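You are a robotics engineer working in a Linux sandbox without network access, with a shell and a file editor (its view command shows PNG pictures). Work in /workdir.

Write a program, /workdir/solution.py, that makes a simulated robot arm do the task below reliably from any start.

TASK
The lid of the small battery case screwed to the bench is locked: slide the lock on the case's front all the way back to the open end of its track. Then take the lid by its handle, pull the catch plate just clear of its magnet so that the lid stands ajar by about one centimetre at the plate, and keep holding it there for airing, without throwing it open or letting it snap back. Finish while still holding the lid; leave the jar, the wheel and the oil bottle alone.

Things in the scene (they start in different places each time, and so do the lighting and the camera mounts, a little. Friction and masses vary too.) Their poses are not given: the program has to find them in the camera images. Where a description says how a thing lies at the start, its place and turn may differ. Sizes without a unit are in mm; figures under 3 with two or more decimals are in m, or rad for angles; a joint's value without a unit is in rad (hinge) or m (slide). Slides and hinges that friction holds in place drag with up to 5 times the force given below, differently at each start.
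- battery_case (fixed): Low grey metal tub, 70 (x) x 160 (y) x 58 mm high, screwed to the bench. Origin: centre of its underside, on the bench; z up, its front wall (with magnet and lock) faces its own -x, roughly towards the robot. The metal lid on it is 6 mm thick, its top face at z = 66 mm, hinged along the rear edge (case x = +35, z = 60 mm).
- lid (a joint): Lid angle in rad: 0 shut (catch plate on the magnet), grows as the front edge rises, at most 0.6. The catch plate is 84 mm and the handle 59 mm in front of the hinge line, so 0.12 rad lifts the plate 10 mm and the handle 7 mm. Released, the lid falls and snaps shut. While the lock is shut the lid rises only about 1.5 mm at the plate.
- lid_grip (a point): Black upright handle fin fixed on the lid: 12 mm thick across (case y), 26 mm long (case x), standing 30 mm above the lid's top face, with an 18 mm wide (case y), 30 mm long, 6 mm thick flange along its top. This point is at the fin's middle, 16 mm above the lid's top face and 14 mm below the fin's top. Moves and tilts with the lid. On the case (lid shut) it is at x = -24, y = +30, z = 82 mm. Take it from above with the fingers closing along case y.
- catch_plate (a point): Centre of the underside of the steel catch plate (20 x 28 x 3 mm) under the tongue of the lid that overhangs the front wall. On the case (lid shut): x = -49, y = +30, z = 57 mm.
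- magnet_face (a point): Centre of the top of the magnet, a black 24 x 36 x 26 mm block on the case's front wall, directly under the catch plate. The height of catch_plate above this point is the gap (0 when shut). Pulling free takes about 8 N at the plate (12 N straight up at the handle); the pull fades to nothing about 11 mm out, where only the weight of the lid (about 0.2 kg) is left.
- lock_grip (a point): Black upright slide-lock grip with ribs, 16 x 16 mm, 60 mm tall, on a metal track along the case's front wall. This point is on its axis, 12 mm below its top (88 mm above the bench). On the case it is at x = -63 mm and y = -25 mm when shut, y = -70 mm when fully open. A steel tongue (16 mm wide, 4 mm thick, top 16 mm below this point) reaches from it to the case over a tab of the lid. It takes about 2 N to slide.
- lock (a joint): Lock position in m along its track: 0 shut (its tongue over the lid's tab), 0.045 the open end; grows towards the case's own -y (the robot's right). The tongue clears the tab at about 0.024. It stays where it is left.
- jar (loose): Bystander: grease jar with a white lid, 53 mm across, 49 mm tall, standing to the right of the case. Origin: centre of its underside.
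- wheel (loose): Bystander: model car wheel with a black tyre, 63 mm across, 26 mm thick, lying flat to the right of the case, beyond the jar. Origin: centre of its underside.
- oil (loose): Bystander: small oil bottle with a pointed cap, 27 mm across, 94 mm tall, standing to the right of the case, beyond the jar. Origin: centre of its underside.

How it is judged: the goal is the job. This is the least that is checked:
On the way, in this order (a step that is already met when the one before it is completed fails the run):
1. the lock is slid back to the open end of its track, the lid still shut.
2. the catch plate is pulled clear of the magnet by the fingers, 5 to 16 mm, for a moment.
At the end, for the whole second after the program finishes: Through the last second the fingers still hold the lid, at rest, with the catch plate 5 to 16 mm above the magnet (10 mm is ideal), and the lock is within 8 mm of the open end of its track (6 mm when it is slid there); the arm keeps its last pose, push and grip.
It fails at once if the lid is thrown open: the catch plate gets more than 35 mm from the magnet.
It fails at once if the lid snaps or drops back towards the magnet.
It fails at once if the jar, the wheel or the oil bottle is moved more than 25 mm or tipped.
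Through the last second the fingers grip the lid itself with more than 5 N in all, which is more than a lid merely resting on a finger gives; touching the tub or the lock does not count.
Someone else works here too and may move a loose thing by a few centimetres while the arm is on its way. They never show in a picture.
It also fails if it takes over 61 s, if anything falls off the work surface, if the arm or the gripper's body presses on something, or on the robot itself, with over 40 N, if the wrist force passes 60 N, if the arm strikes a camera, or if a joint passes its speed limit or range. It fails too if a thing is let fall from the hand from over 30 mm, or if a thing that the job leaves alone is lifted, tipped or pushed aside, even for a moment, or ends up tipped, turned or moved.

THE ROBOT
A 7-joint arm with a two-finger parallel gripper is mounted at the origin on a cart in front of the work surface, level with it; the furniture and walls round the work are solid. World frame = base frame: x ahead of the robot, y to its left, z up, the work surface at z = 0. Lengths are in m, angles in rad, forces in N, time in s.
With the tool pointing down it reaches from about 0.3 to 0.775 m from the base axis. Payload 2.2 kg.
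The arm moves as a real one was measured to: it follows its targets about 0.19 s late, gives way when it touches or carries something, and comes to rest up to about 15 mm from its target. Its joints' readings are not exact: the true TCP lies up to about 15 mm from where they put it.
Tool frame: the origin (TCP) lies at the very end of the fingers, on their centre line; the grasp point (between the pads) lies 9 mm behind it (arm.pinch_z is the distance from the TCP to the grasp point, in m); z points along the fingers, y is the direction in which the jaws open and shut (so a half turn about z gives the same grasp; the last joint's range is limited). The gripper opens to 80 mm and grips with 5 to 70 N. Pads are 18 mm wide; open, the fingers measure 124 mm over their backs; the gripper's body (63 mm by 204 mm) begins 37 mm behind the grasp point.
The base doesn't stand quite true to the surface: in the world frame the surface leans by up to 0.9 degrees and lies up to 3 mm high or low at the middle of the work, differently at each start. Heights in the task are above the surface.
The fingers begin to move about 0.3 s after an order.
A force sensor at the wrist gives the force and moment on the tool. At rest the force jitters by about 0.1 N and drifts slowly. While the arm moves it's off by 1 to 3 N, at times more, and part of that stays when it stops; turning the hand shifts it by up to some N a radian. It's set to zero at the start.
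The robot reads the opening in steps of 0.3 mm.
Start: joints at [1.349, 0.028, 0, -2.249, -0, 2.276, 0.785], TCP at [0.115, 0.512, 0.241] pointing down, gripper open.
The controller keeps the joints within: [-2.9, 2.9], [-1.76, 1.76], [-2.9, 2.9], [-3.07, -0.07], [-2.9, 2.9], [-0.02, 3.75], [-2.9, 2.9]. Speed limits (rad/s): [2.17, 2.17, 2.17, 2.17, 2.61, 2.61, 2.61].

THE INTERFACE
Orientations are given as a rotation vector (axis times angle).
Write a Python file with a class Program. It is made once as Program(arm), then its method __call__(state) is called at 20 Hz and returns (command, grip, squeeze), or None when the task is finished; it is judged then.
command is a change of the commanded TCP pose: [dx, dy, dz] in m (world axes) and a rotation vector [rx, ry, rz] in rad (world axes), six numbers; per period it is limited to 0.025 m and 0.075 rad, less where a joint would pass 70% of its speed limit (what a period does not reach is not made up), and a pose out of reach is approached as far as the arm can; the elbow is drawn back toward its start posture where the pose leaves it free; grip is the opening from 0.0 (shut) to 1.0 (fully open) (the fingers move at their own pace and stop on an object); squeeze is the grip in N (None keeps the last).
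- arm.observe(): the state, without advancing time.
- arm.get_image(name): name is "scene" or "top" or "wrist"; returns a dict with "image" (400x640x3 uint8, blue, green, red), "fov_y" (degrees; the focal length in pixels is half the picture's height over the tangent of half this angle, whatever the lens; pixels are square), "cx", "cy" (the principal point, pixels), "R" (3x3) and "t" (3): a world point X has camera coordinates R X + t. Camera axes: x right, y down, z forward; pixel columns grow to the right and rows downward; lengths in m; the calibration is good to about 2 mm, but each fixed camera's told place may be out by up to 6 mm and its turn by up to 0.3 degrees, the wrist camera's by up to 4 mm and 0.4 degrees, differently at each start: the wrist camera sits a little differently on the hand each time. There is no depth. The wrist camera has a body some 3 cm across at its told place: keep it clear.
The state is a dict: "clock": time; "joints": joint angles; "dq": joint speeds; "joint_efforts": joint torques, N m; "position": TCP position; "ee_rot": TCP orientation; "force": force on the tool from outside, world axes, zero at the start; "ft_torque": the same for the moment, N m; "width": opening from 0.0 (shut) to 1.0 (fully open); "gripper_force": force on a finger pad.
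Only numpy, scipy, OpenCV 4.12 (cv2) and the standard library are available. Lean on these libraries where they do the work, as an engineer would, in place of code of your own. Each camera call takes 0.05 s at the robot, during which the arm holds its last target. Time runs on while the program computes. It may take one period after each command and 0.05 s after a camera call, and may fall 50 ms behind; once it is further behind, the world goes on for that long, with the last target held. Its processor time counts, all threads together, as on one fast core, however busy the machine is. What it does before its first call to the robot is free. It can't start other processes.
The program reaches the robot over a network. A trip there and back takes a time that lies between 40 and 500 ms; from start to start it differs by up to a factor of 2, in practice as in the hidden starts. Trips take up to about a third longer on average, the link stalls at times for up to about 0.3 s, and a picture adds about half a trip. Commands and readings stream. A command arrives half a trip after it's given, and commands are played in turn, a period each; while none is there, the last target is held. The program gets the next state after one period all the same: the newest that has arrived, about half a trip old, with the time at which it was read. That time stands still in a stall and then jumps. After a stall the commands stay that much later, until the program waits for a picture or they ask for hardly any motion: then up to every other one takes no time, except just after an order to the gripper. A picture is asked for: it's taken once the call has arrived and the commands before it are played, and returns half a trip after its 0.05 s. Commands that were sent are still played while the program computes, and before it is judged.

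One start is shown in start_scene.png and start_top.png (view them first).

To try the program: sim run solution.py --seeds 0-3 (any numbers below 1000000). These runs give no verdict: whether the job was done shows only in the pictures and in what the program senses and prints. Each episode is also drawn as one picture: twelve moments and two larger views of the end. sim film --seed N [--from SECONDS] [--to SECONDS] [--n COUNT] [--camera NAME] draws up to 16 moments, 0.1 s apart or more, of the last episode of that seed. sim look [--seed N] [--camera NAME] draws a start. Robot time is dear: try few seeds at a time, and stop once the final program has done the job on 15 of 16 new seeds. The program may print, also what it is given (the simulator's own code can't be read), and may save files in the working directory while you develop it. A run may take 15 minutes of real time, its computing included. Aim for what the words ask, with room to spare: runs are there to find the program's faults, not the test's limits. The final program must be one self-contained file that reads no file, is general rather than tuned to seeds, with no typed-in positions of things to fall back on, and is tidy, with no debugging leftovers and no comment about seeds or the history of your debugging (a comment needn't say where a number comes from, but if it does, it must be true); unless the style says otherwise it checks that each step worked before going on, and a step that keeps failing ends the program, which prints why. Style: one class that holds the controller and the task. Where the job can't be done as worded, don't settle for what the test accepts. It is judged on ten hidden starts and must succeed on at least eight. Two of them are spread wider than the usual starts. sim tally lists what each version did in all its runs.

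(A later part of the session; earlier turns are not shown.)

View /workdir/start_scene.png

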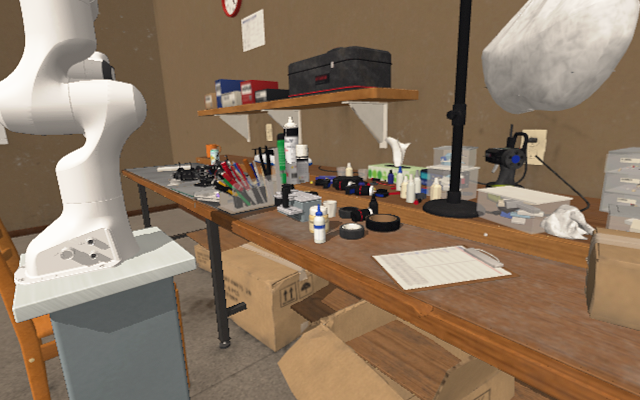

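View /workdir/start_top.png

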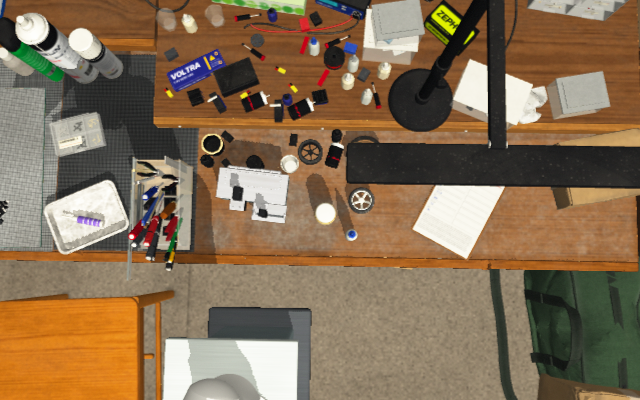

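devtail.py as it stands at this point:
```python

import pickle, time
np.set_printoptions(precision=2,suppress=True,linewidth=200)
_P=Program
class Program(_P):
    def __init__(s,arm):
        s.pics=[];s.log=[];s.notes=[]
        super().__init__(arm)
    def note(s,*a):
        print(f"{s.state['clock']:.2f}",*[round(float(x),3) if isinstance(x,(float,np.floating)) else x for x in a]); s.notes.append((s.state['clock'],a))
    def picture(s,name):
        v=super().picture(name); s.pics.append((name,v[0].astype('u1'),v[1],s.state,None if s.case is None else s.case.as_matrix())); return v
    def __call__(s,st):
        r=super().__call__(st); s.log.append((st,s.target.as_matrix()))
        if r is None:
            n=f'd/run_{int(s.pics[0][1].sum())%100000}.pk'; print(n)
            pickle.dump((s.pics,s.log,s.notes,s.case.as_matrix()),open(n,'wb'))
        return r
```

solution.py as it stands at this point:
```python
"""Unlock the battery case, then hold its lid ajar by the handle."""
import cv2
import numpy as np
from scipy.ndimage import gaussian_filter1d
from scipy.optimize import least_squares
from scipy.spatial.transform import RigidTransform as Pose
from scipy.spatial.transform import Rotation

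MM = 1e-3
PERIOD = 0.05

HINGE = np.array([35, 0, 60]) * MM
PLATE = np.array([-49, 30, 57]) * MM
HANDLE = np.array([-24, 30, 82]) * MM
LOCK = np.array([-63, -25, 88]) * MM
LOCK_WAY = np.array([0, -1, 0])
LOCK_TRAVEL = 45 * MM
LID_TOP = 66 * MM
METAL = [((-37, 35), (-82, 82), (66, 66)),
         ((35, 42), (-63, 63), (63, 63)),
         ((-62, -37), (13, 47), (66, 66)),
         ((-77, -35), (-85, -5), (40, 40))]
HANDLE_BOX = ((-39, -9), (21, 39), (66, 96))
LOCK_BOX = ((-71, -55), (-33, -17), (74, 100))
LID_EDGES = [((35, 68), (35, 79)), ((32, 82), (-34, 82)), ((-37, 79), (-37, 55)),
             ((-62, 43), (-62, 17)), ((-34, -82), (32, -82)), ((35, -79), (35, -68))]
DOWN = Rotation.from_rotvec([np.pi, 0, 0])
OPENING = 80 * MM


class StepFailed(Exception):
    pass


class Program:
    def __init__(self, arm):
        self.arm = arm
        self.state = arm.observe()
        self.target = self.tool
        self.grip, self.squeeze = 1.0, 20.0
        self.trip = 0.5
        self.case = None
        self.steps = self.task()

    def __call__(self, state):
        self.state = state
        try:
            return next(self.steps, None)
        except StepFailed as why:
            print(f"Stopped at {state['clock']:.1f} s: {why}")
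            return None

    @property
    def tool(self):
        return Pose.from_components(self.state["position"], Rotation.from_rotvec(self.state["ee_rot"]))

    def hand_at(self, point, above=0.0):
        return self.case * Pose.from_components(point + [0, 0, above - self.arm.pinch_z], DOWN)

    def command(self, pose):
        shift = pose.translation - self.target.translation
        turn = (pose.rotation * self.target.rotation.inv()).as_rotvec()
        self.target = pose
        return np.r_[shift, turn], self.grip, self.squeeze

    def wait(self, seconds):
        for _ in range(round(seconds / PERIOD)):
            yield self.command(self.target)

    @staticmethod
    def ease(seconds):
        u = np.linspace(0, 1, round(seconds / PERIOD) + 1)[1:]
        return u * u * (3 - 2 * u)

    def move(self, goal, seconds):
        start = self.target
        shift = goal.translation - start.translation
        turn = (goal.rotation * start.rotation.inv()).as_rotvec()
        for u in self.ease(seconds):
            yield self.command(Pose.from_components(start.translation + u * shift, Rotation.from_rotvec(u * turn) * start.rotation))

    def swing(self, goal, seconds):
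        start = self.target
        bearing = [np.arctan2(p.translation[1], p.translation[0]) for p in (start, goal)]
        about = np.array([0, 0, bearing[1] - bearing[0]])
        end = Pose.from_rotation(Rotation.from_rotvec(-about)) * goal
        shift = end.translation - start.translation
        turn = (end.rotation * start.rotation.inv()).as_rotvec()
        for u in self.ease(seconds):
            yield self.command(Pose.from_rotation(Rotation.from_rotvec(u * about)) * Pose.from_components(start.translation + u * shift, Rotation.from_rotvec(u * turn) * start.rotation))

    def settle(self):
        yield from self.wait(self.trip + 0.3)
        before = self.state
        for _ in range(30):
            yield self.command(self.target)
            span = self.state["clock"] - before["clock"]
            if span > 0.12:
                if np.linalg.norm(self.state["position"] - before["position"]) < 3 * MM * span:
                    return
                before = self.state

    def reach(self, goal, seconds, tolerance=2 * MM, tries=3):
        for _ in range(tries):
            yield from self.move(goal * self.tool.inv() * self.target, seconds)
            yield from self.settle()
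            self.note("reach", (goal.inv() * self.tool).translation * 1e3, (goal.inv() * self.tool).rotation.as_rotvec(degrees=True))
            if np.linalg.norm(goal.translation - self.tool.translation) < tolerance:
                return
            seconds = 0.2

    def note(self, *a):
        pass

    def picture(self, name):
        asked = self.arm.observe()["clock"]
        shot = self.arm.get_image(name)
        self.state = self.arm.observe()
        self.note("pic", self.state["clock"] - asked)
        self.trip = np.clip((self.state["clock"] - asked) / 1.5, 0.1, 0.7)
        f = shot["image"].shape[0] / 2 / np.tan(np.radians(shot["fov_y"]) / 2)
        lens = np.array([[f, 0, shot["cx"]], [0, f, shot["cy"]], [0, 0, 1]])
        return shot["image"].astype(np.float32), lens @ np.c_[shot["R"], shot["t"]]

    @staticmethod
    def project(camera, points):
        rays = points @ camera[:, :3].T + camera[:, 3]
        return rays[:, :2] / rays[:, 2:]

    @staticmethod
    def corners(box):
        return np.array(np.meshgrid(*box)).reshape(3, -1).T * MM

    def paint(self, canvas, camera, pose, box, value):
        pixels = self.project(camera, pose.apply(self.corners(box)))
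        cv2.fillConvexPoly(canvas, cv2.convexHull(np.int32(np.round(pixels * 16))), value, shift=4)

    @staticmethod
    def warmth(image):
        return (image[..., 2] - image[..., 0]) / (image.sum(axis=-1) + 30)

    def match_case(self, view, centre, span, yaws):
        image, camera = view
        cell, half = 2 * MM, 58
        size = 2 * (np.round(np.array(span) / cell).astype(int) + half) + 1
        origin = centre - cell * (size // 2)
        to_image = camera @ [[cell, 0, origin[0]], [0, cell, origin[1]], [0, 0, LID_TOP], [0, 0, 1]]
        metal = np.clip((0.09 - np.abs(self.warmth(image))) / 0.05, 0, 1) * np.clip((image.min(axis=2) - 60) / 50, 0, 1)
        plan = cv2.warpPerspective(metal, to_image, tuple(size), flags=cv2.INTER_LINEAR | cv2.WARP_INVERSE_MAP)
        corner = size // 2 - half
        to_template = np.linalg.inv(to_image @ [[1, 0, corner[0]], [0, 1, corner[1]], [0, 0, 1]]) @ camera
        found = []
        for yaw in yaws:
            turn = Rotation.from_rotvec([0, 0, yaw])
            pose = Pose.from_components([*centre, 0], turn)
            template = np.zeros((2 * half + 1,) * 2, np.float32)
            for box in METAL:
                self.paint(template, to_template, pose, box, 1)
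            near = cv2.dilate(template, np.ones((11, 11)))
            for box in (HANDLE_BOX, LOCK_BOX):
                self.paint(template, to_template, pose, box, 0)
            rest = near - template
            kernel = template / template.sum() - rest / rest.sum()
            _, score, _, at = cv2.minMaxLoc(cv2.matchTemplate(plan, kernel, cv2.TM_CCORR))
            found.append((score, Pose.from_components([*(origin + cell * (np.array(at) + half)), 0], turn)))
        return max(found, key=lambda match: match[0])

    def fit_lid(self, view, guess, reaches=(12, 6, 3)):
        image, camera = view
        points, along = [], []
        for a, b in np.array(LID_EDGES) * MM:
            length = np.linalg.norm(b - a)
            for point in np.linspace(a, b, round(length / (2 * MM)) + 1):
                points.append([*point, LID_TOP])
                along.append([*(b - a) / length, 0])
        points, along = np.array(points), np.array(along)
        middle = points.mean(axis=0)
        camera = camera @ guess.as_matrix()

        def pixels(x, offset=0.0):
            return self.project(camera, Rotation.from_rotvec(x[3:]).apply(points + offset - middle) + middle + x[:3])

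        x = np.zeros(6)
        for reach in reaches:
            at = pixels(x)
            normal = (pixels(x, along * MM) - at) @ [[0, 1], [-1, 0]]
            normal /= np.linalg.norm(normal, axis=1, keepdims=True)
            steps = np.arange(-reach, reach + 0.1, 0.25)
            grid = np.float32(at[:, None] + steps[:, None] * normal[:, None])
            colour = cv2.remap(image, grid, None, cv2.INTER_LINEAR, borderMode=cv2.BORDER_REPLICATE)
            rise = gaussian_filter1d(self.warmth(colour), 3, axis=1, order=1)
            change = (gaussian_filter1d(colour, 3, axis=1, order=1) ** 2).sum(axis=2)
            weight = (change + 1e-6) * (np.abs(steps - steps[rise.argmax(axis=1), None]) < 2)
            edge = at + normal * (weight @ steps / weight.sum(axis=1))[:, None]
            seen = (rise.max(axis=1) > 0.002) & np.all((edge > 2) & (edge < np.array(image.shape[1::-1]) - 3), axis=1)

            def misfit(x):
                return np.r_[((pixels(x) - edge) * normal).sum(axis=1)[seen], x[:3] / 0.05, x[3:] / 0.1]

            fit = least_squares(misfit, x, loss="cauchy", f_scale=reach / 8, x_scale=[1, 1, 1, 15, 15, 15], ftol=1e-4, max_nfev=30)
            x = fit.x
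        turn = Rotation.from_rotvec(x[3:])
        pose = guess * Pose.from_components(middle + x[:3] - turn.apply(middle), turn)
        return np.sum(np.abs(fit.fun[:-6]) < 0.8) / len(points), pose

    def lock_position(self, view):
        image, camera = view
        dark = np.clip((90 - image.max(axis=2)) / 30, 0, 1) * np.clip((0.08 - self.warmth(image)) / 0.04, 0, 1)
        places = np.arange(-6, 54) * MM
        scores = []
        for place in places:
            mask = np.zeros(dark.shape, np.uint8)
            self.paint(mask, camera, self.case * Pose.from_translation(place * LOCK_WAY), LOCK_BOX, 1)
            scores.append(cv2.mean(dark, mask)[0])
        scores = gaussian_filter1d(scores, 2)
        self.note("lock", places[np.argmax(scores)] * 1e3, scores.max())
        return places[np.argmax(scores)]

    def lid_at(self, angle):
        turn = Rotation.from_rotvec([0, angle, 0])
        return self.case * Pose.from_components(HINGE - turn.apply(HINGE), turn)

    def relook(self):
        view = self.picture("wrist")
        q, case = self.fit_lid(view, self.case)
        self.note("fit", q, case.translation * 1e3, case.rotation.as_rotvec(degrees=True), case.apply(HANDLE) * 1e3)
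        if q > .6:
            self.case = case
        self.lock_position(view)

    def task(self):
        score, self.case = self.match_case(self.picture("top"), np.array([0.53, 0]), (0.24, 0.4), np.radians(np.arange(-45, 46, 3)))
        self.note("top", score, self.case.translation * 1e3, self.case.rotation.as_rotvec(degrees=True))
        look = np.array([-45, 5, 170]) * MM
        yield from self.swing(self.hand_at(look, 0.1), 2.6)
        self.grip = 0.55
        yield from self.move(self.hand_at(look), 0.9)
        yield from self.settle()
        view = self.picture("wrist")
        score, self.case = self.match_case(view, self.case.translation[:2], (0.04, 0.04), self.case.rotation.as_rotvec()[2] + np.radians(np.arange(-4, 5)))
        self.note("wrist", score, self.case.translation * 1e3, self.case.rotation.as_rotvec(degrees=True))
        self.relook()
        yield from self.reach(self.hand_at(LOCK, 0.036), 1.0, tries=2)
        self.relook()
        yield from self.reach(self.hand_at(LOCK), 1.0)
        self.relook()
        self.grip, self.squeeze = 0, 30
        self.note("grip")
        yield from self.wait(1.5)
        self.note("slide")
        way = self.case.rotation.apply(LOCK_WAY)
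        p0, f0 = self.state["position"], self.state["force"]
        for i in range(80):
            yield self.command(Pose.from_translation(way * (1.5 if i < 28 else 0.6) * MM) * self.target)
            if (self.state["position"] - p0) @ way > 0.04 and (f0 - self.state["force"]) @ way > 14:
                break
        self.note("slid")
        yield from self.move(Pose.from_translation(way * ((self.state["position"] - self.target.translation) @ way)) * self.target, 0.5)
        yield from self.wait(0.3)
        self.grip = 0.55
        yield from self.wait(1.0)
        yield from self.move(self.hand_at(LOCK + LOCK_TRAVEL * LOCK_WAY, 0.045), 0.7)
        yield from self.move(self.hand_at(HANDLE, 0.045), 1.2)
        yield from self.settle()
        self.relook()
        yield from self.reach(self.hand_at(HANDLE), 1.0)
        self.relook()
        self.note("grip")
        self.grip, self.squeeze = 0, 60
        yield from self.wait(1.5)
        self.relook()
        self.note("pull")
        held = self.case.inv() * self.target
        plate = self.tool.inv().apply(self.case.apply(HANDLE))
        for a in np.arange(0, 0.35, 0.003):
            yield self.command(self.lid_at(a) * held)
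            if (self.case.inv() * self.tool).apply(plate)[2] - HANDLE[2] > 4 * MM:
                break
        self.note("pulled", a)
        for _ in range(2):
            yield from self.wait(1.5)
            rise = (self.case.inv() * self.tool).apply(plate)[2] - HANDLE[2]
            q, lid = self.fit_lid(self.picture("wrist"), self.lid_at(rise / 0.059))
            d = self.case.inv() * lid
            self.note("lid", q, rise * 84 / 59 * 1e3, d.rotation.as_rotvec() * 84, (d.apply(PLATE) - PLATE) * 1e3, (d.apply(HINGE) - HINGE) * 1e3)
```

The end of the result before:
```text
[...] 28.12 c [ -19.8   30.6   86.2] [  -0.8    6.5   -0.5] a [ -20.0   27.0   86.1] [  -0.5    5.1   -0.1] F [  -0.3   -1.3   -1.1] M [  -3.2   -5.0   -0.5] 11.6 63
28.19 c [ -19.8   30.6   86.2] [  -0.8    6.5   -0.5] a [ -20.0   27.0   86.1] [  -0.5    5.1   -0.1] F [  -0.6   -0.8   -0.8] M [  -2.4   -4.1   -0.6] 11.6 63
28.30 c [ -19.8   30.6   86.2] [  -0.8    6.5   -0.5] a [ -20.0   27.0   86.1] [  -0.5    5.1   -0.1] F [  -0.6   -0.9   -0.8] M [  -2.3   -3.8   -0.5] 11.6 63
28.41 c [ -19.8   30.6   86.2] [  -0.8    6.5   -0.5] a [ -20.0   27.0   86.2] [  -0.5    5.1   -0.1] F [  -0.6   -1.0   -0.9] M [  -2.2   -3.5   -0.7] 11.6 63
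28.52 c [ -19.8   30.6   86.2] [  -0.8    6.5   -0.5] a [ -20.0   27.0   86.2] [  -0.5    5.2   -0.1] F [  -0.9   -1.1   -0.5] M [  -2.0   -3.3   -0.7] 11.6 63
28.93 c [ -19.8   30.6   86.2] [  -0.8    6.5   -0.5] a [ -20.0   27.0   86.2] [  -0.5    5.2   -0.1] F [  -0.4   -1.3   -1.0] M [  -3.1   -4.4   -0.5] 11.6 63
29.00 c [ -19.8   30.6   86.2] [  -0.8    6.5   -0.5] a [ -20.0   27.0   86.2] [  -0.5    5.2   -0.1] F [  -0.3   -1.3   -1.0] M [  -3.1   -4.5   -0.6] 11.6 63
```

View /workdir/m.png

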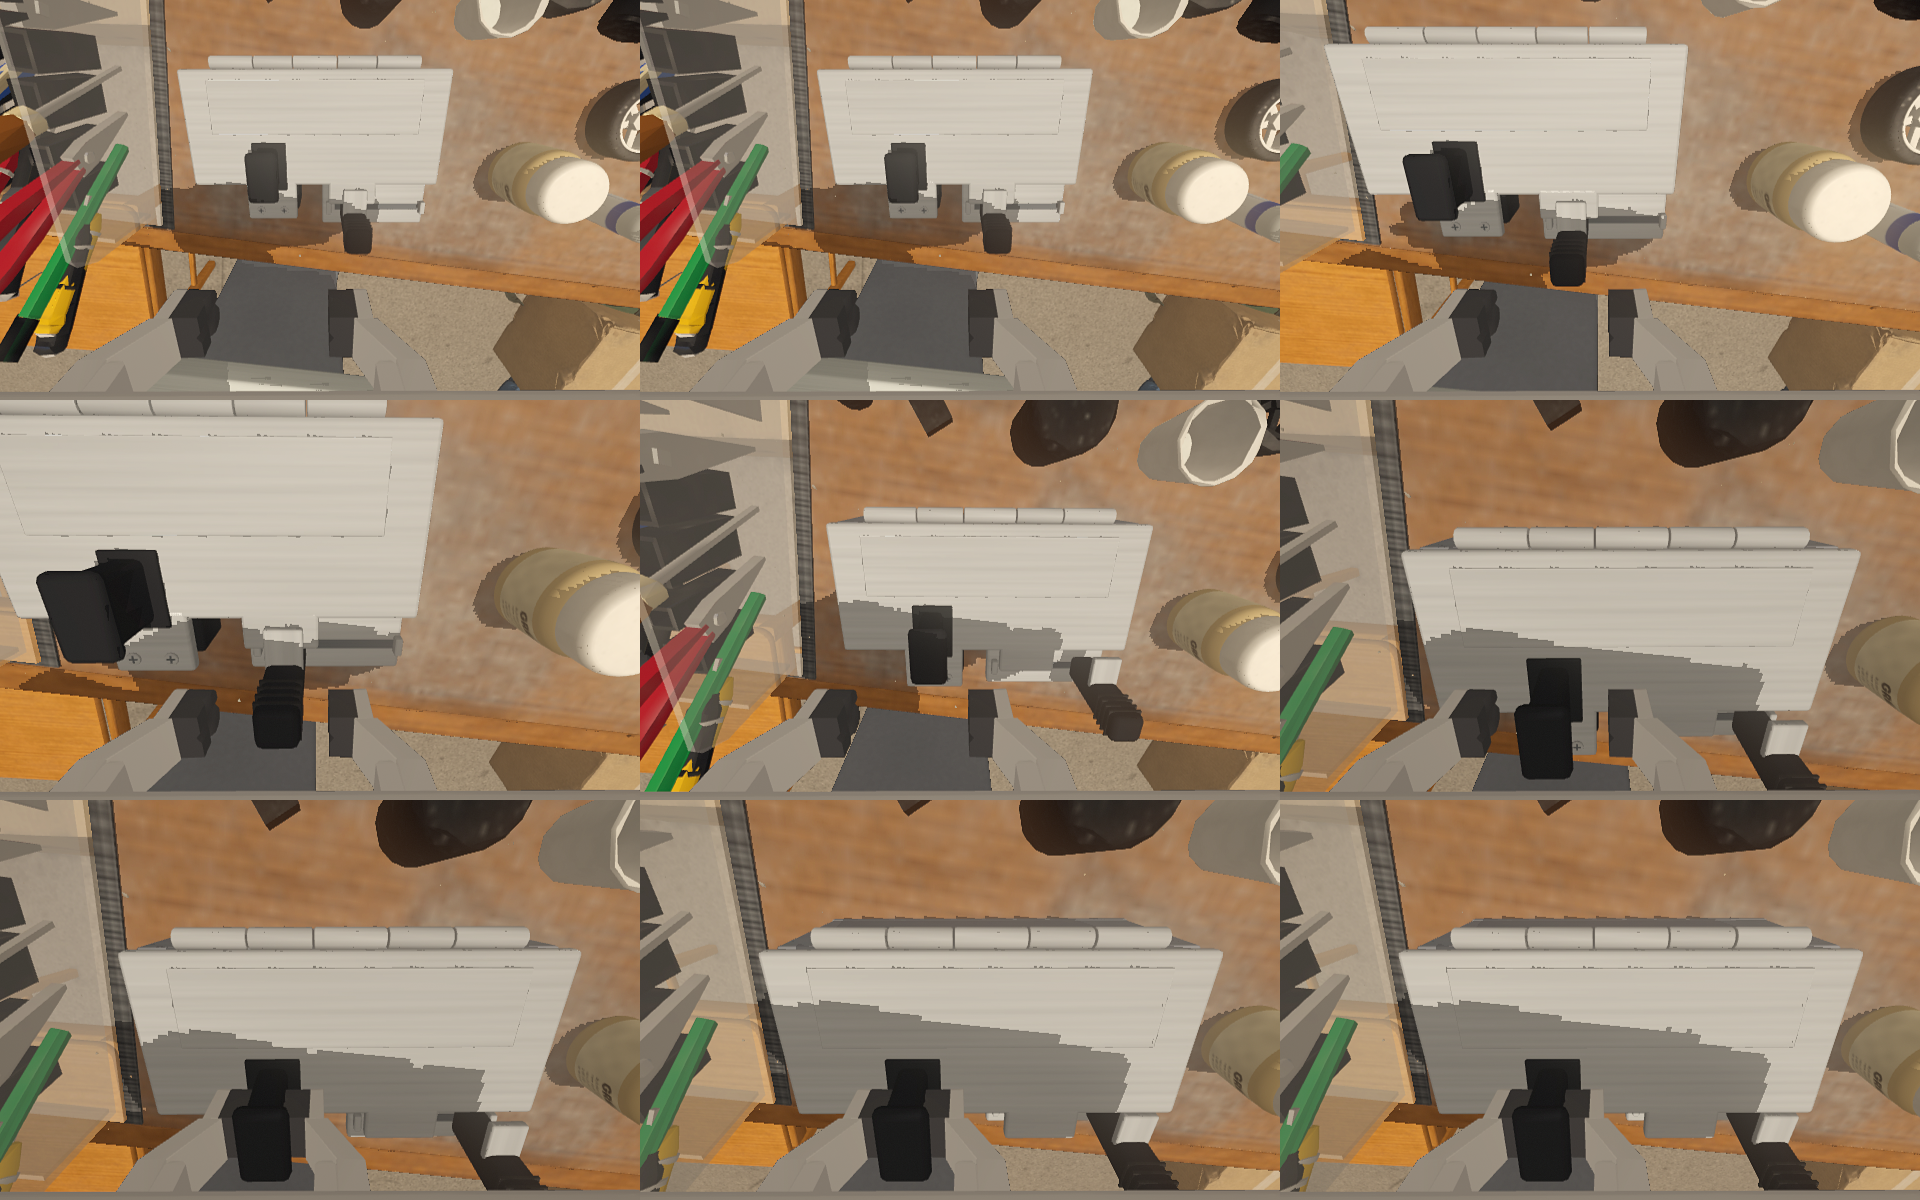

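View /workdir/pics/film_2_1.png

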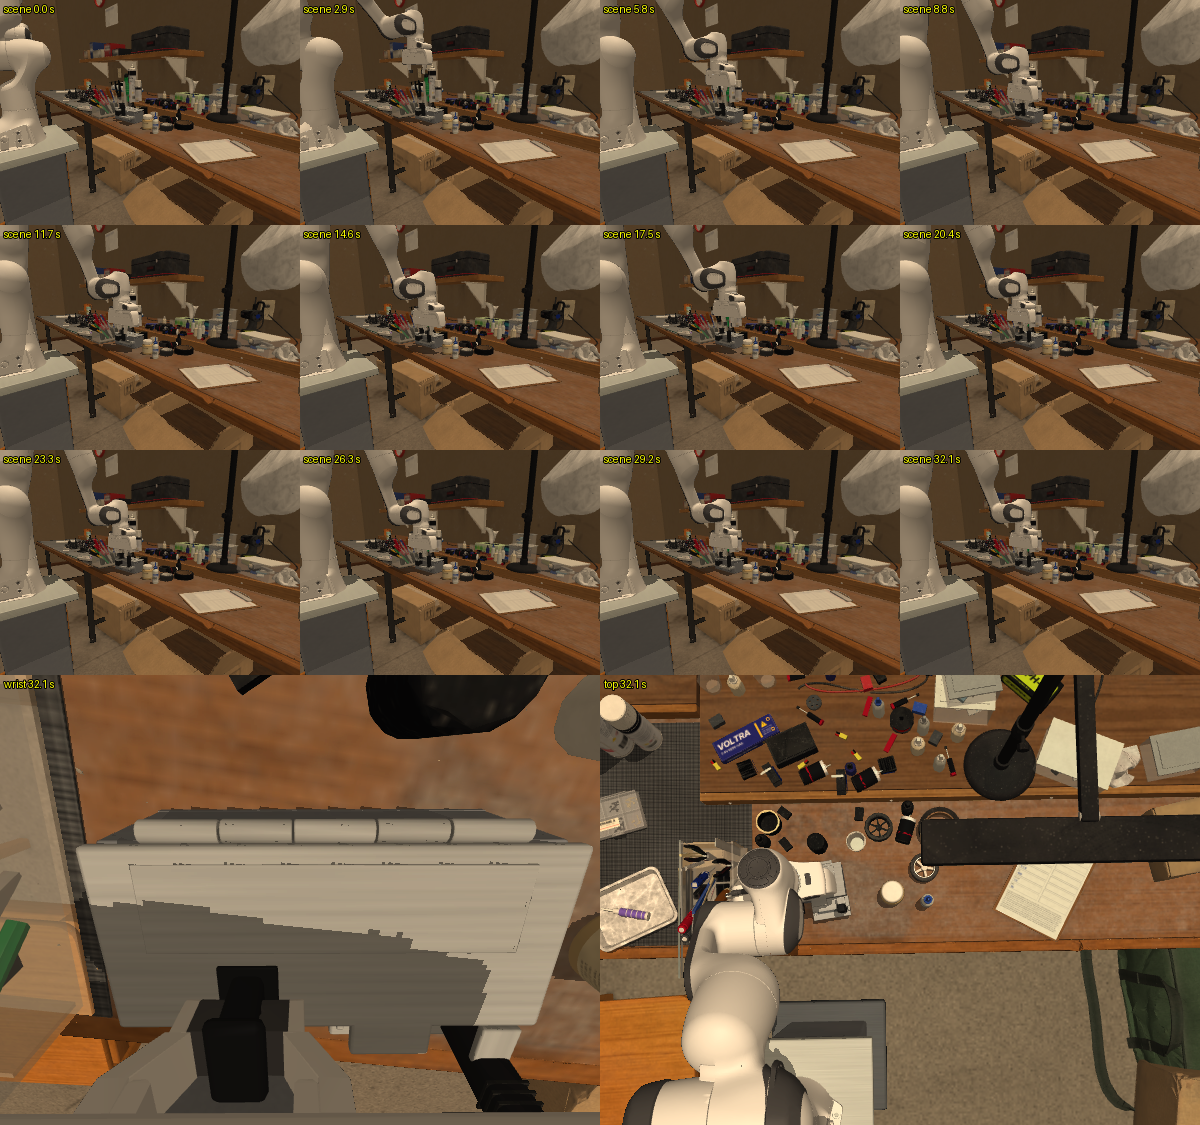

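```bash
cd /workdir; mkdir -p tops; for s in $(seq 0 47); do f=$(sim look --seed $s --camera top | awk '{print $2}'); cp $f tops/$s.png; done
cat > a3.py <<'E'
import pickle,glob
from solution import *
P,L=pickle.load(open(glob.glob('d/probe*')[0],'rb'));im=P[0][1]
f=200/np.tan(np.radians(im['fov_y']/2)); cam=np.array([[f,0,im['cx']],[0,f,im['cy']],[0,0,1]])@np.c_[im['R'],im['t']]
p=Program.__new__(Program);out=[]
for s in range(48):
    I=cv2.imread(f'tops/{s}.png')
    sc,c=p.match_case((I.astype('f4'),cam),np.array([0.53, 0]), (0.24, 0.4), np.radians(np.arange(-45, 46, 3)))
    for q in p.project(cam,c.apply([HANDLE,LOCK])): cv2.circle(I,np.int32(q.round()),1,(0,255,0),-1)
    I=I[120:280,130:370].copy();cv2.putText(I,f'{s} {sc:.2f} {c.rotation.as_rotvec(degrees=True)[2]:.0f}',(60,152),0,.55,(0,255,255),2);out.append(I)
cv2.imwrite('m.png',np.vstack([np.hstack(out[i:i+8]) for i in range(0,48,8)]))
E
python3 a3.py
```

View /workdir/m.png

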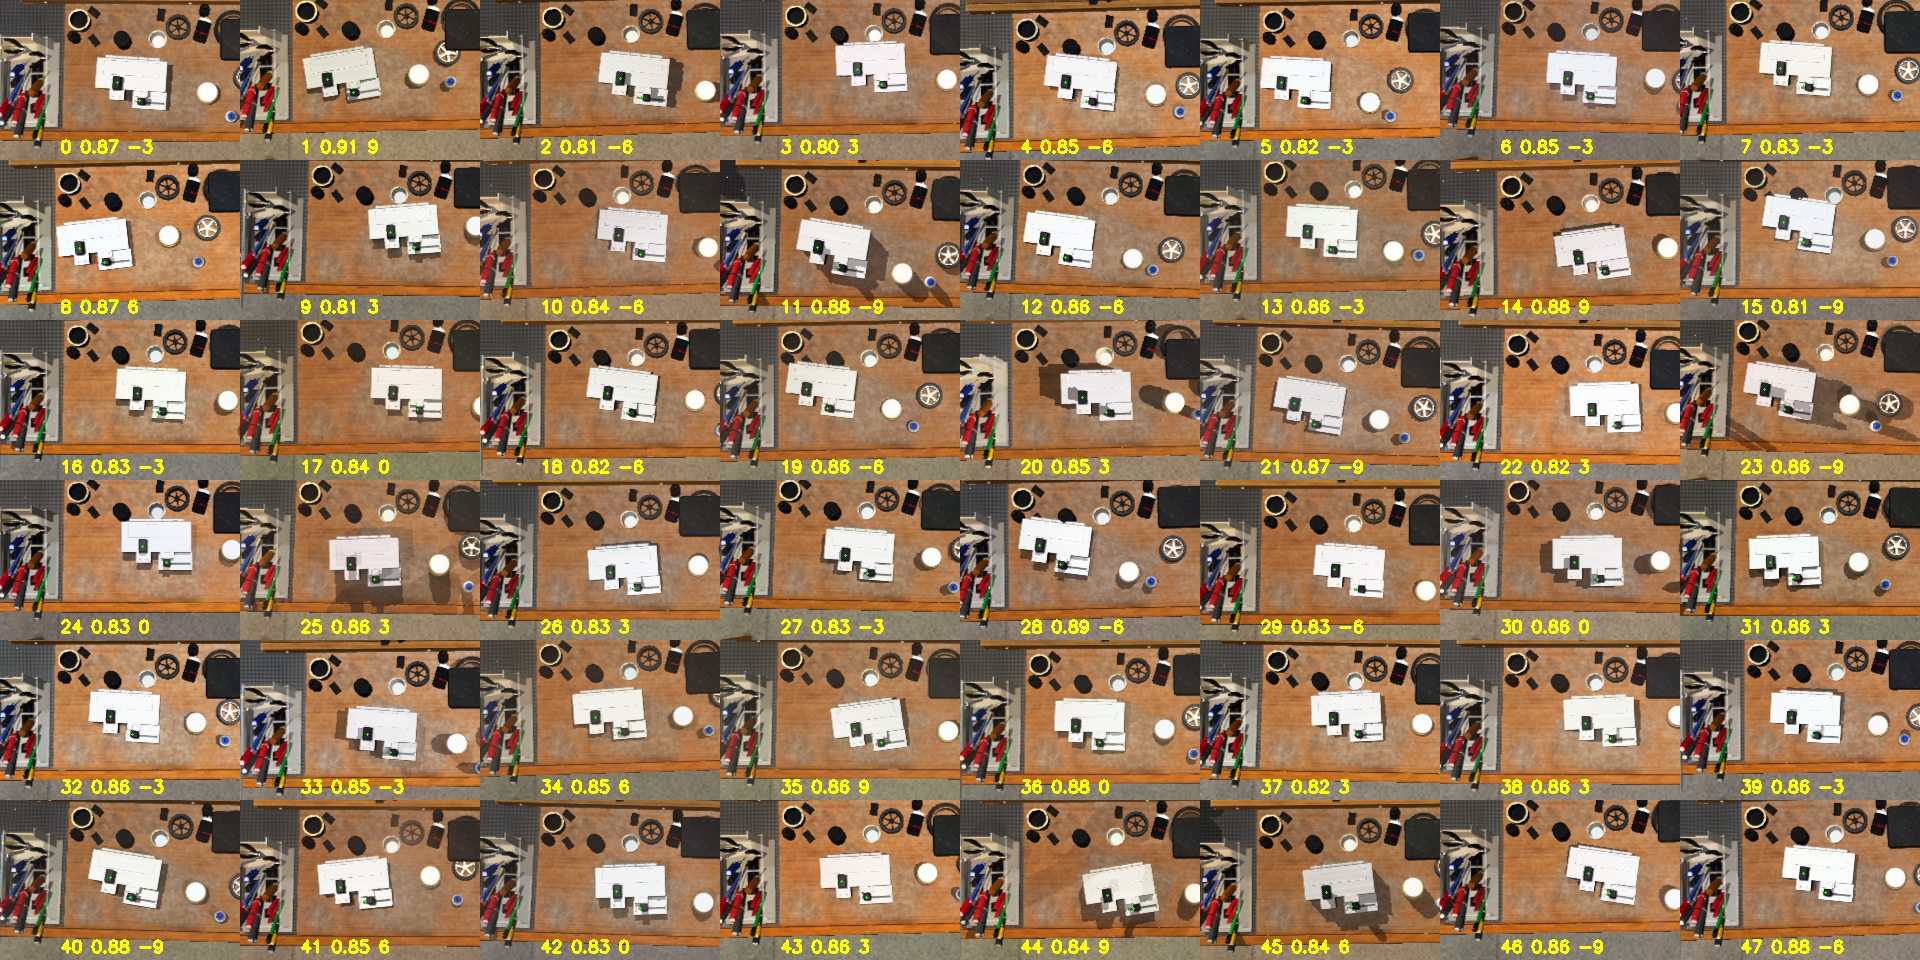

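```bash
cd /workdir; cat > solution.py <<'E'
"""Unlock the battery case, then hold its lid ajar by the handle.

The top camera finds the case roughly. The wrist camera then places it in the
frame of the arm's own readings, so that most of their error cancels. The arm
is soft in translation but stiff in rotation: to keep the lid from jumping when
the magnet lets go, the hand clamps the handle and turns about the hinge line.
"""
import cv2
import numpy as np
from scipy.ndimage import gaussian_filter1d
from scipy.optimize import least_squares
from scipy.spatial.transform import RigidTransform as Pose
from scipy.spatial.transform import Rotation

MM = 1e-3

# The robot.
PERIOD = 0.05
FULL_OPENING = 80 * MM
DOWN = Rotation.from_rotvec([np.pi, 0, 0])
WORK_CENTRE, WORK_SPAN = np.array([0.53, 0.0, 0.0]), (0.24, 0.35)

# The case, in its own frame.
HINGE = np.array([35, 0, 60]) * MM
PLATE = np.array([-49, 30, 57]) * MM
HANDLE = np.array([-24, 30, 78.5]) * MM  # where the pads fit between lid and flange
LOCK = np.array([-63, -25, 88]) * MM
LOCK_WAY = np.array([0, -1, 0])
LOCK_TRAVEL = 45 * MM
HANDLE_WIDTH, LOCK_WIDTH = 12 * MM, 16 * MM
LID_TOP = 66 * MM

# Its looks from above, in mm. A box is its ranges in x, y and z.
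METAL_BOXES = [((-37, 35), (-82, 82), (66, 66)),  # lid
               ((35, 42), (-63, 63), (63, 63)),  # hinge
               ((-62, -37), (13, 47), (66, 66)),  # tongue over the magnet
               ((-77, -35), (-85, -5), (40, 40))]  # track
HANDLE_BOX = ((-39, -9), (21, 39), (66, 96))
LOCK_BOX = ((-71, -55), (-33, -17), (74, 100))
LID_EDGES = [((35, 68), (35, 79)), ((32, 82), (-34, 82)),  # free edges, anticlockwise
             ((-37, 79), (-37, 55)), ((-62, 43), (-62, 17)),
             ((-34, -82), (32, -82)), ((35, -79), (35, -68))]

# The plan.
VIEWPOINT = np.array([-48, 35, 160]) * MM  # grasp point in the case's frame
CLEARANCE = 40 * MM  # height above a grasp at which the hand moves sideways
OPEN_GRIP = 44 * MM / FULL_OPENING
LOCK_SQUEEZE, HANDLE_SQUEEZE = 30.0, 70.0
BUMP_FORCE, JAM_FORCE = 10.0, 28.0
LOCK_TOLERANCE = 3 * MM
GAP, GAP_LOW, GAP_HIGH = 10 * MM, 9 * MM, 13.5 * MM
TRIES = 3
TIME_LIMIT = 59.0


class StepFailed(Exception):
    """A step did not work and trying again will not help."""


class Program:
    """Controller and task. Steps are generators that yield one command a period."""

    def __init__(self, arm):
        self.arm = arm
        self.state = arm.observe()
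        self.target = self.tool
        self.grip, self.squeeze = 1.0, LOCK_SQUEEZE
        self.trip = 0.5  # network round trip, timed anew with each picture
        self.case = None  # pose of the case
        self.lock = None  # position of the lock along its track
        self.steps = self.task()

    def __call__(self, state):
        self.state = state
        try:
            if state["clock"] > TIME_LIMIT:
                raise StepFailed("out of time")
            return next(self.steps, None)
        except StepFailed as why:
            self.report(f"STOPPED: {why}")
            return None

    def report(self, text):
        print(f"{self.state['clock']:5.1f} s  {text}")

    # ---------------------------------------------------------------- task

    def task(self):
        self.find_case()
        yield from self.swing(self.hand_at(VIEWPOINT, above=0.1), 2.6)
        self.grip = OPEN_GRIP
        yield from self.survey()
        yield from self.unlock()
        yield from self.take_handle()
        yield from self.hold_ajar()

    def find_case(self):
        """Find the case roughly, with the top camera."""
        yaws = np.radians(np.arange(-45, 46, 3))
        for _ in range(TRIES):
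            score, self.case = self.match_case(self.picture("top"), WORK_CENTRE, WORK_SPAN, yaws)
            if score > 0.5:
                return
        raise StepFailed("the top camera does not show the case")

    def survey(self):
        """Measure the case's pose and the lock's position with the wrist camera."""
        for sidestep in (0, 25 * MM, -30 * MM):
            yield from self.move(self.hand_at(VIEWPOINT + [0, sidestep, 0]), 1.0)
            yield from self.settle()
            view = self.picture("wrist")
            x, y, _ = self.case.translation
            yaws = self.case.rotation.as_rotvec()[2] + np.radians(np.arange(-4.5, 5, 1.5))
            matches = [self.match_case(view, np.array([x, y, z]), (0.04, 0.04), yaws)
                       for z in np.arange(-20, 21, 5) * MM]
            agreement, case = self.fit_lid(view, max(matches, key=lambda match: match[0])[1])
            if agreement > 0.7 and np.hypot(*case.rotation.as_rotvec()[:2]) < np.radians(4):
                self.case = case
                self.lock = self.find_lock(view)
                self.report(f"case seen ({agreement:.0%} of its edge fits), "
                            f"lock at {self.lock / MM:.0f} mm")
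                return
            self.report(f"poor view of the case ({agreement:.0%} of its edge fits)")
        raise StepFailed("the wrist camera cannot place the case")

    def unlock(self):
        for _ in range(TRIES):
            if (yield from self.grasp(LOCK + self.lock * LOCK_WAY, LOCK_WIDTH, LOCK_SQUEEZE)):
                yield from self.slide_lock()
            yield from self.let_go()
            yield from self.survey()
            if self.lock > LOCK_TRAVEL - LOCK_TOLERANCE:
                return
        raise StepFailed(f"the lock does not slide beyond {self.lock / MM:.0f} mm")

    def slide_lock(self):
        """Push the held lock until it stands at its stop, then ease off."""
        way = self.case.rotation.apply(LOCK_WAY)
        start = last_moved = self.state
        for _ in range(round(8.0 / PERIOD)):
            place = self.lock + (self.state["position"] - start["position"]) @ way
            if (self.state["position"] - last_moved["position"]) @ way > 1 * MM:
                last_moved = self.state
            stalled = self.state["clock"] - last_moved["clock"] > 0.35
            if self.force > JAM_FORCE or (stalled and place > LOCK_TRAVEL - 2 * LOCK_TOLERANCE):
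                break
            speed = 30 * MM if place < 15 * MM else 14 * MM
            yield self.command(Pose.from_translation(way * speed * PERIOD) * self.target)
        self.report(f"lock pushed to {place / MM:.1f} mm, with {self.force:.0f} N at the end")
        lead = (self.target.translation - self.state["position"]) @ way
        yield from self.move(Pose.from_translation(way * (2 * MM - lead)) * self.target, 0.5)
        yield from self.wait(0.2)

    def take_handle(self):
        for attempt in range(TRIES):
            # A retry goes lower, in case the pads closed on the flange.
            point = HANDLE - [0, 0, attempt * 2.5 * MM]
            if (yield from self.grasp(point, HANDLE_WIDTH, HANDLE_SQUEEZE)):
                return
            yield from self.let_go()
            yield from self.survey()
        raise StepFailed("the fingers do not get hold of the handle")

    def hold_ajar(self):
        """Turn the hand about the hinge, in stages, until the measured gap is right."""
        yield from self.wait(0.3)
        shut = self.case.inv() * self.target
        shut_point = self.grasp_point
        plate_arm = HINGE[0] - PLATE[0]
        leverage = plate_arm / (HINGE[0] - shut_point[0])
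        angle, turn = 0.0, GAP / plate_arm
        for _ in range(8):
            rate = 0.06 if turn > 0 else 0.025
            periods = int(np.ceil(abs(turn) / rate / PERIOD))
            for _ in range(periods):
                if self.force > JAM_FORCE:
                    raise StepFailed(f"the lid resists with {self.force:.0f} N")
                angle += turn / periods
                yield self.command(self.lid_at(angle) * shut)
            yield from self.wait(0.5)
            yield from self.settle()
            if not self.holding(HANDLE_WIDTH):
                raise StepFailed("the handle has slipped from the fingers")
            gap = (self.grasp_point[2] - shut_point[2]) * leverage
            self.report(f"catch plate {gap / MM:.1f} mm above the magnet")
            if GAP_LOW <= gap <= GAP_HIGH:
                self.report(f"holding the lid ajar with {self.state['gripper_force']:.0f} N")
                return
            turn = np.clip((GAP - gap) / plate_arm, -0.04, 0.04)
        raise StepFailed("the lid does not come to rest ajar")

    def grasp(self, point, width, squeeze):
        """Take a part of the case from above; return whether it is held."""
        arrived = ((yield from self.move(self.hand_at(point, CLEARANCE), 1.0, BUMP_FORCE))
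                   and (yield from self.descend(self.hand_at(point))))
        if not arrived:
            self.report(f"the hand did not get to its grasp ({self.force:.0f} N on it)")
            return False
        self.grip, self.squeeze = 0.0, squeeze
        yield from self.wait(2.5, until=lambda: self.state["gripper_force"] > squeeze / 2)
        yield from self.wait(0.3)
        self.report(f"fingers closed to {self.opening / MM:.1f} mm on a {width / MM:.0f} mm part")
        return self.holding(width)

    def let_go(self):
        """Open the fingers and lift them straight up, clear of the case."""
        self.grip = OPEN_GRIP
        if not (yield from self.wait(3.0, until=lambda: self.state["width"] > 0.8 * OPEN_GRIP)):
            raise StepFailed("the fingers do not open")
        yield from self.move(self.hand_at(self.grasp_point, CLEARANCE), 0.7)

    # -------------------------------------------------------------- motion

    def command(self, pose):
        """The command that takes the arm's target to this pose."""
        shift = pose.translation - self.target.translation
        turn = (pose.rotation * self.target.rotation.inv()).as_rotvec()
        self.target = pose
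        return np.r_[shift, turn], self.grip, self.squeeze

    def wait(self, seconds, until=lambda: False):
        """Keep the target; return whether the condition ended the wait."""
        for _ in range(round(seconds / PERIOD)):
            yield self.command(self.target)
            if until():
                return True
        return False

    def settle(self):
        """Wait until the commands sent have taken effect and the arm is still."""
        yield from self.wait(self.trip + 0.3)
        before = self.state
        for _ in range(round(1.5 / PERIOD)):
            yield self.command(self.target)
            span = self.state["clock"] - before["clock"]
            if span > 0.12:
                if np.linalg.norm(self.state["position"] - before["position"]) < 3 * MM * span:
                    return
                before = self.state

    @staticmethod
    def path(start, goal, seconds):
        """Share done and pose, for each period of a smooth straight move."""
        shift = goal.translation - start.translation
        turn = goal.rotation * start.rotation.inv()
        for time in np.linspace(0, 1, round(seconds / PERIOD) + 1)[1:]:
            done = time * time * (3 - 2 * time)
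            yield done, Pose.from_components(start.translation + done * shift,
                                             turn ** done * start.rotation)

    def move(self, goal, seconds, force_limit=np.inf):
        """Move straight; return False if the force limit cut the move short."""
        for _, pose in self.path(self.target, goal, seconds):
            if self.force > force_limit:
                return False
            yield self.command(pose)
        return True

    def swing(self, goal, seconds):
        """Move on an arc round the base."""
        (x0, y0, _), (x1, y1, _) = self.target.translation, goal.translation
        arc = Rotation.from_rotvec([0, 0, np.arctan2(y1, x1) - np.arctan2(y0, x0)])
        for done, pose in self.path(self.target, Pose.from_rotation(arc.inv()) * goal, seconds):
            yield self.command(Pose.from_rotation(arc ** done) * pose)

    def descend(self, goal):
        """Go down to a grasp and trim the arm's resting error; return whether it got there."""
        aim, seconds = goal, 1.0
        for _ in range(TRIES):
            if not (yield from self.move(aim, seconds, BUMP_FORCE)):
                return False
            yield from self.settle()
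            error = goal.translation - self.state["position"]
            if np.all(np.abs(error) < np.array([2.5, 3, 1.2]) * MM):
                break
            aim, seconds = Pose.from_translation(error) * aim, 0.25
        return np.linalg.norm(error) < 6 * MM

    # ----------------------------------------------------- state and poses

    @property
    def tool(self):
        return Pose.from_components(self.state["position"],
                                    Rotation.from_rotvec(self.state["ee_rot"]))

    @property
    def grasp_point(self):
        """The point between the pads, in the case's frame."""
        return (self.case.inv() * self.tool).apply([0, 0, -self.arm.pinch_z])

    @property
    def force(self):
        return np.linalg.norm(self.state["force"])

    @property
    def opening(self):
        return self.state["width"] * FULL_OPENING

    def holding(self, width):
        return (abs(self.opening - width) < 2.5 * MM
                and self.state["gripper_force"] > self.squeeze / 2)

    def hand_at(self, point, above=0.0):
        """Tool pose with the pads at, or above, a point of the case, closing along its y."""
        return self.case * Pose.from_components(point + [0, 0, above - self.arm.pinch_z], DOWN)

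    def lid_at(self, angle):
        """Pose of the lid at this angle; when shut, that is the pose of the case."""
        turn = Rotation.from_rotvec([0, angle, 0])
        return self.case * Pose.from_components(HINGE - turn.apply(HINGE), turn)

    # -------------------------------------------------------------- vision

    def picture(self, name):
        """Take a view: an image and its 3 x 4 projection matrix."""
        asked = self.arm.observe()["clock"]
        shot = self.arm.get_image(name)
        self.state = self.arm.observe()
        self.trip = np.clip((self.state["clock"] - asked) / 1.5, 0.1, 0.7)
        focal = shot["image"].shape[0] / 2 / np.tan(np.radians(shot["fov_y"]) / 2)
        lens = np.array([[focal, 0, shot["cx"]], [0, focal, shot["cy"]], [0, 0, 1]])
        return shot["image"].astype(np.float32), lens @ np.c_[shot["R"], shot["t"]]

    @staticmethod
    def project(camera, points):
        rays = points @ camera[:, :3].T + camera[:, 3]
        return rays[:, :2] / rays[:, 2:]

    def paint(self, canvas, camera, pose, box, value):
        """Fill the silhouette of a box that is placed at this pose."""
        corners = np.array(np.meshgrid(*box)).reshape(3, -1).T * MM
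        pixels = self.project(camera, pose.apply(corners))
        cv2.fillConvexPoly(canvas, cv2.convexHull(np.int32(np.round(pixels * 16))), value, shift=4)

    @staticmethod
    def warmth(image):
        """Near zero on grey metal and positive on wood, in light and in shadow."""
        return (image[..., 2] - image[..., 0]) / (image.sum(axis=-1) + 30)

    def match_case(self, view, centre, span, yaws):
        """Score and pose of the level case that best covers the grey parts of a view.

        The search is over the yaws and over centre +- span in x and y.
        """
        image, camera = view
        cell, half = 2 * MM, 58
        reach = np.round(np.array(span) / cell).astype(int)

        def plan_to_image(cells):
            x, y = centre[:2] - cell * cells
            return camera @ [[cell, 0, x], [0, cell, y], [0, 0, centre[2] + LID_TOP], [0, 0, 1]]

        plan = cv2.warpPerspective(image, plan_to_image(reach + half), 2 * (reach + half) + 1,
                                   flags=cv2.INTER_LINEAR | cv2.WARP_INVERSE_MAP)
        metal = (np.clip((0.11 - np.abs(self.warmth(plan))) / 0.06, 0, 1)
                 * np.clip((plan.min(axis=2) - 55) / 45, 0, 1))
        to_template = np.linalg.solve(plan_to_image(half), camera)
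        matches = []
        for yaw in yaws:
            pose = Pose.from_components(centre, Rotation.from_rotvec([0, 0, yaw]))
            grey = np.zeros((2 * half + 1, 2 * half + 1), np.float32)
            for box in METAL_BOXES:
                self.paint(grey, to_template, pose, box, 1)
            near = cv2.dilate(grey, np.ones((11, 11)))
            for box in (HANDLE_BOX, LOCK_BOX):
                self.paint(grey, to_template, pose, box, 0)
            template = grey / grey.sum() - (near - grey) / (near - grey).sum()
            _, score, _, at = cv2.minMaxLoc(cv2.matchTemplate(metal, template, cv2.TM_CCORR))
            matches.append((score, Pose.from_translation([*(at - reach) * cell, 0]) * pose))
        return max(matches, key=lambda match: match[0])

    def find_edges(self, image, pixels, normals, reach):
        """Where the metal ends along each outward normal, and whether that is clear."""
        steps = np.arange(-reach, reach + 0.1, 0.25)
        grid = np.float32(pixels[:, None] + steps[:, None] * normals[:, None])
        colour = cv2.remap(image, grid, None, cv2.INTER_LINEAR, borderMode=cv2.BORDER_REPLICATE)
        metal = np.log(colour.mean(axis=2) + 20) - 6 * self.warmth(colour)
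        drop = -gaussian_filter1d(metal, 3, axis=1, order=1)
        change = (gaussian_filter1d(colour, 3, axis=1, order=1) ** 2).sum(axis=2)
        weight = (change + 1e-6) * (np.abs(steps - steps[drop.argmax(axis=1), None]) < 2)
        offsets = weight @ steps / weight.sum(axis=1)
        return pixels + normals * offsets[:, None], drop.max(axis=1) > 0.015

    def fit_lid(self, view, guess):
        """Fit the shut lid's edges to a view: the share that fits, and the case's pose."""
        image, camera = view
        camera = camera @ guess.as_matrix()
        points, along = [], []
        for a, b in np.array(LID_EDGES) * MM:
            length = np.linalg.norm(b - a)
            for point in np.linspace(a, b, round(length / (2 * MM)) + 1):
                points.append([*point, LID_TOP])
                along.append([*(b - a) / length, 0])
        points, along = np.array(points), np.array(along)
        middle = points.mean(axis=0)

        def correction(x):
            turn = Rotation.from_rotvec(x[3:])
            return Pose.from_components(middle + x[:3] - turn.apply(middle), turn)

        def misfit(x, model, edges, normals):
            across = (self.project(camera, correction(x).apply(model)) - edges) * normals
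            return np.r_[across.sum(axis=1), x[:3] / 0.05, x[3:] / 0.05]

        x = np.zeros(6)
        for reach in (8, 5, 3):
            pixels = self.project(camera, correction(x).apply(points))
            tangents = self.project(camera, correction(x).apply(points + along * MM)) - pixels
            normals = tangents @ [[0, 1], [-1, 0]] / np.hypot(*tangents.T)[:, None]
            edges, clear = self.find_edges(image, pixels, normals, reach)
            fit = least_squares(misfit, x, args=(points[clear], edges[clear], normals[clear]),
                                loss="soft_l1", f_scale=0.4, x_scale=[1, 1, 1, 15, 15, 15],
                                ftol=1e-4, max_nfev=30)
            x = fit.x
        return np.sum(np.abs(fit.fun[:-6]) < 0.8) / len(points), guess * correction(x)

    def find_lock(self, view):
        """The place along the track where the grip's silhouette is darkest against its rim."""
        image, camera = view
        light = np.log(image.max(axis=2).clip(max=130) + 30)
        places = np.arange(-5 * MM, LOCK_TRAVEL + 6 * MM, 0.5 * MM)
        contrast = []
        for place in places:
            grip = np.zeros(light.shape, np.uint8)
            pose = self.case * Pose.from_translation(place * LOCK_WAY)
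            self.paint(grip, camera, pose, LOCK_BOX, 1)
            rim = cv2.dilate(grip, np.ones((9, 9), np.uint8)) - grip
            contrast.append(cv2.mean(light, rim)[0] - cv2.mean(light, grip)[0])
        return places[np.argmax(gaussian_filter1d(contrast, 1))]
E
cat > devtail.py <<'E'

import pickle
np.set_printoptions(precision=1,suppress=True,linewidth=200)
_P=Program
class Program(_P):
    def __init__(s,arm):
        s.pics=[];s.log=[];s.notes=[]
        super().__init__(arm)
    def picture(s,name):
        v=super().picture(name); s.pics.append((name,v[0].astype('u1'),v[1],s.state,None if s.case is None else s.case.as_matrix())); return v
    def survey(s):
        yield from super().survey()
        print('      case',s.case.translation*1e3,s.case.rotation.as_rotvec(degrees=True),s.case.apply(HANDLE)*1e3,'trip %.2f'%s.trip)
    def hold_ajar(s):
        s.picture('wrist'); print('      gp',s.grasp_point*1e3,s.state['force']); R=s.tool.rotation
        yield from super().hold_ajar()
        s.picture('wrist'); g=s.grasp_point
        yield from s.wait(1.2)
        s.picture('wrist'); print('      rotgap',(R.inv()*s.tool.rotation).as_rotvec()*-84,'drift',(s.grasp_point-g)*1e3)
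    def __call__(s,st):
        r=super().__call__(st); s.log.append((st,s.target.as_matrix()))
        if r is None:
            n=f'd/run_{int(s.pics[0][1].sum())%100000}.pk'; print(n)
            pickle.dump((s.pics,s.log,s.notes,s.case.as_matrix()),open(n,'wb'))
        return r
E
cat > a4.py <<'E'
import pickle,glob,time
from solution import *
np.set_printoptions(precision=1,suppress=True,linewidth=200)
p=Program.__new__(Program)
def cam(im):
    f=200/np.tan(np.radians(im['fov_y']/2)); return np.array([[f,0,im['cx']],[0,f,im['cy']],[0,0,1]])@np.c_[im['R'],im['t']]
P,L=pickle.load(open(glob.glob('d/probe*')[0],'rb'))
V=[(P[k][1]['image'],cam(P[k][1]),(.48,-.075),-.03) for k in (3,6,7,8,9)]
Q=pickle.load(open('d/run_3408.pk','rb'))[0]
V+=[(Q[k][1],Q[k][2],(.476,-.02),.157) for k in (1,3,5)]
for I,c,(x,y),yaw in V:
    t=time.process_time();view=(I.astype('f4'),c)
    m=max([p.match_case(view,np.array([x,y,z]),(.04,.04),yaw+np.radians(np.arange(-4.5,5,1.5))) for z in np.arange(-20,21,5)*MM],key=lambda m:m[0])
    q,p.case=p.fit_lid(view,m[1])
    print(round(m[0],2),m[1].translation*1e3,round(q,2),p.case.apply(HANDLE)*1e3,p.case.rotation.as_rotvec(degrees=True),round(p.find_lock(view)*1e3,1),round(time.process_time()-t,2))
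c=cam(P[0][1]);r=[]
for s in range(48):
    I=cv2.imread(f'tops/{s}.png').astype('f4');Y=np.radians(np.arange(-45, 46, 3))
    a,k=p.match_case((I,c),WORK_CENTRE,WORK_SPAN,Y)
    cv2.circle(I,np.int32(p.project(c,k.apply([[0,0,.066]]))[0]),55,(60,100,160),-1)
    r.append((a,p.match_case((I,c),WORK_CENTRE,WORK_SPAN,Y)[0]))
print('top: worst true %.2f, best false %.2f'%(np.min(r,0)[0],np.max(r,0)[1]))
E
python3 a4.py
```

```text
0.91 [490. -85.  10.] 1.0 [467.  -54.9  86.6] [-0.8 -0.2 -2.9] 3.5 0.24
0.89 [488. -83.  10.] 1.0 [466.  -52.1  86.5] [-0.6 -0.3 -2.6] 4.0 0.21
0.89 [488. -83.   5.] 1.0 [465.9 -51.2  86.8] [-0.5 -0.  -2.5] 4.0 0.2
0.88 [490. -81.  10.] 1.0 [467.  -51.1  87.3] [-0.3 -0.4 -2.5] 4.0 0.2
0.9 [488. -83.  10.] 1.0 [464.8 -51.1  86.1] [-1.   0.1 -2.4] 4.5 0.2
0.89 [482. -30.   0.] 0.97 [454.6  -3.3  80.6] [-1.5  0.5  9. ] 2.0 0.19
0.83 [482. -28.   0.] 0.98 [453.4  -1.2  80.8] [-1.9  0.5  9. ] 3.5 0.19
0.86 [484. -30.   5.] 0.93 [455.5  -2.8  81.4] [-0.9  0.4  9.1] 45.0 0.2
top: worst true 0.79, best false 0.45
```

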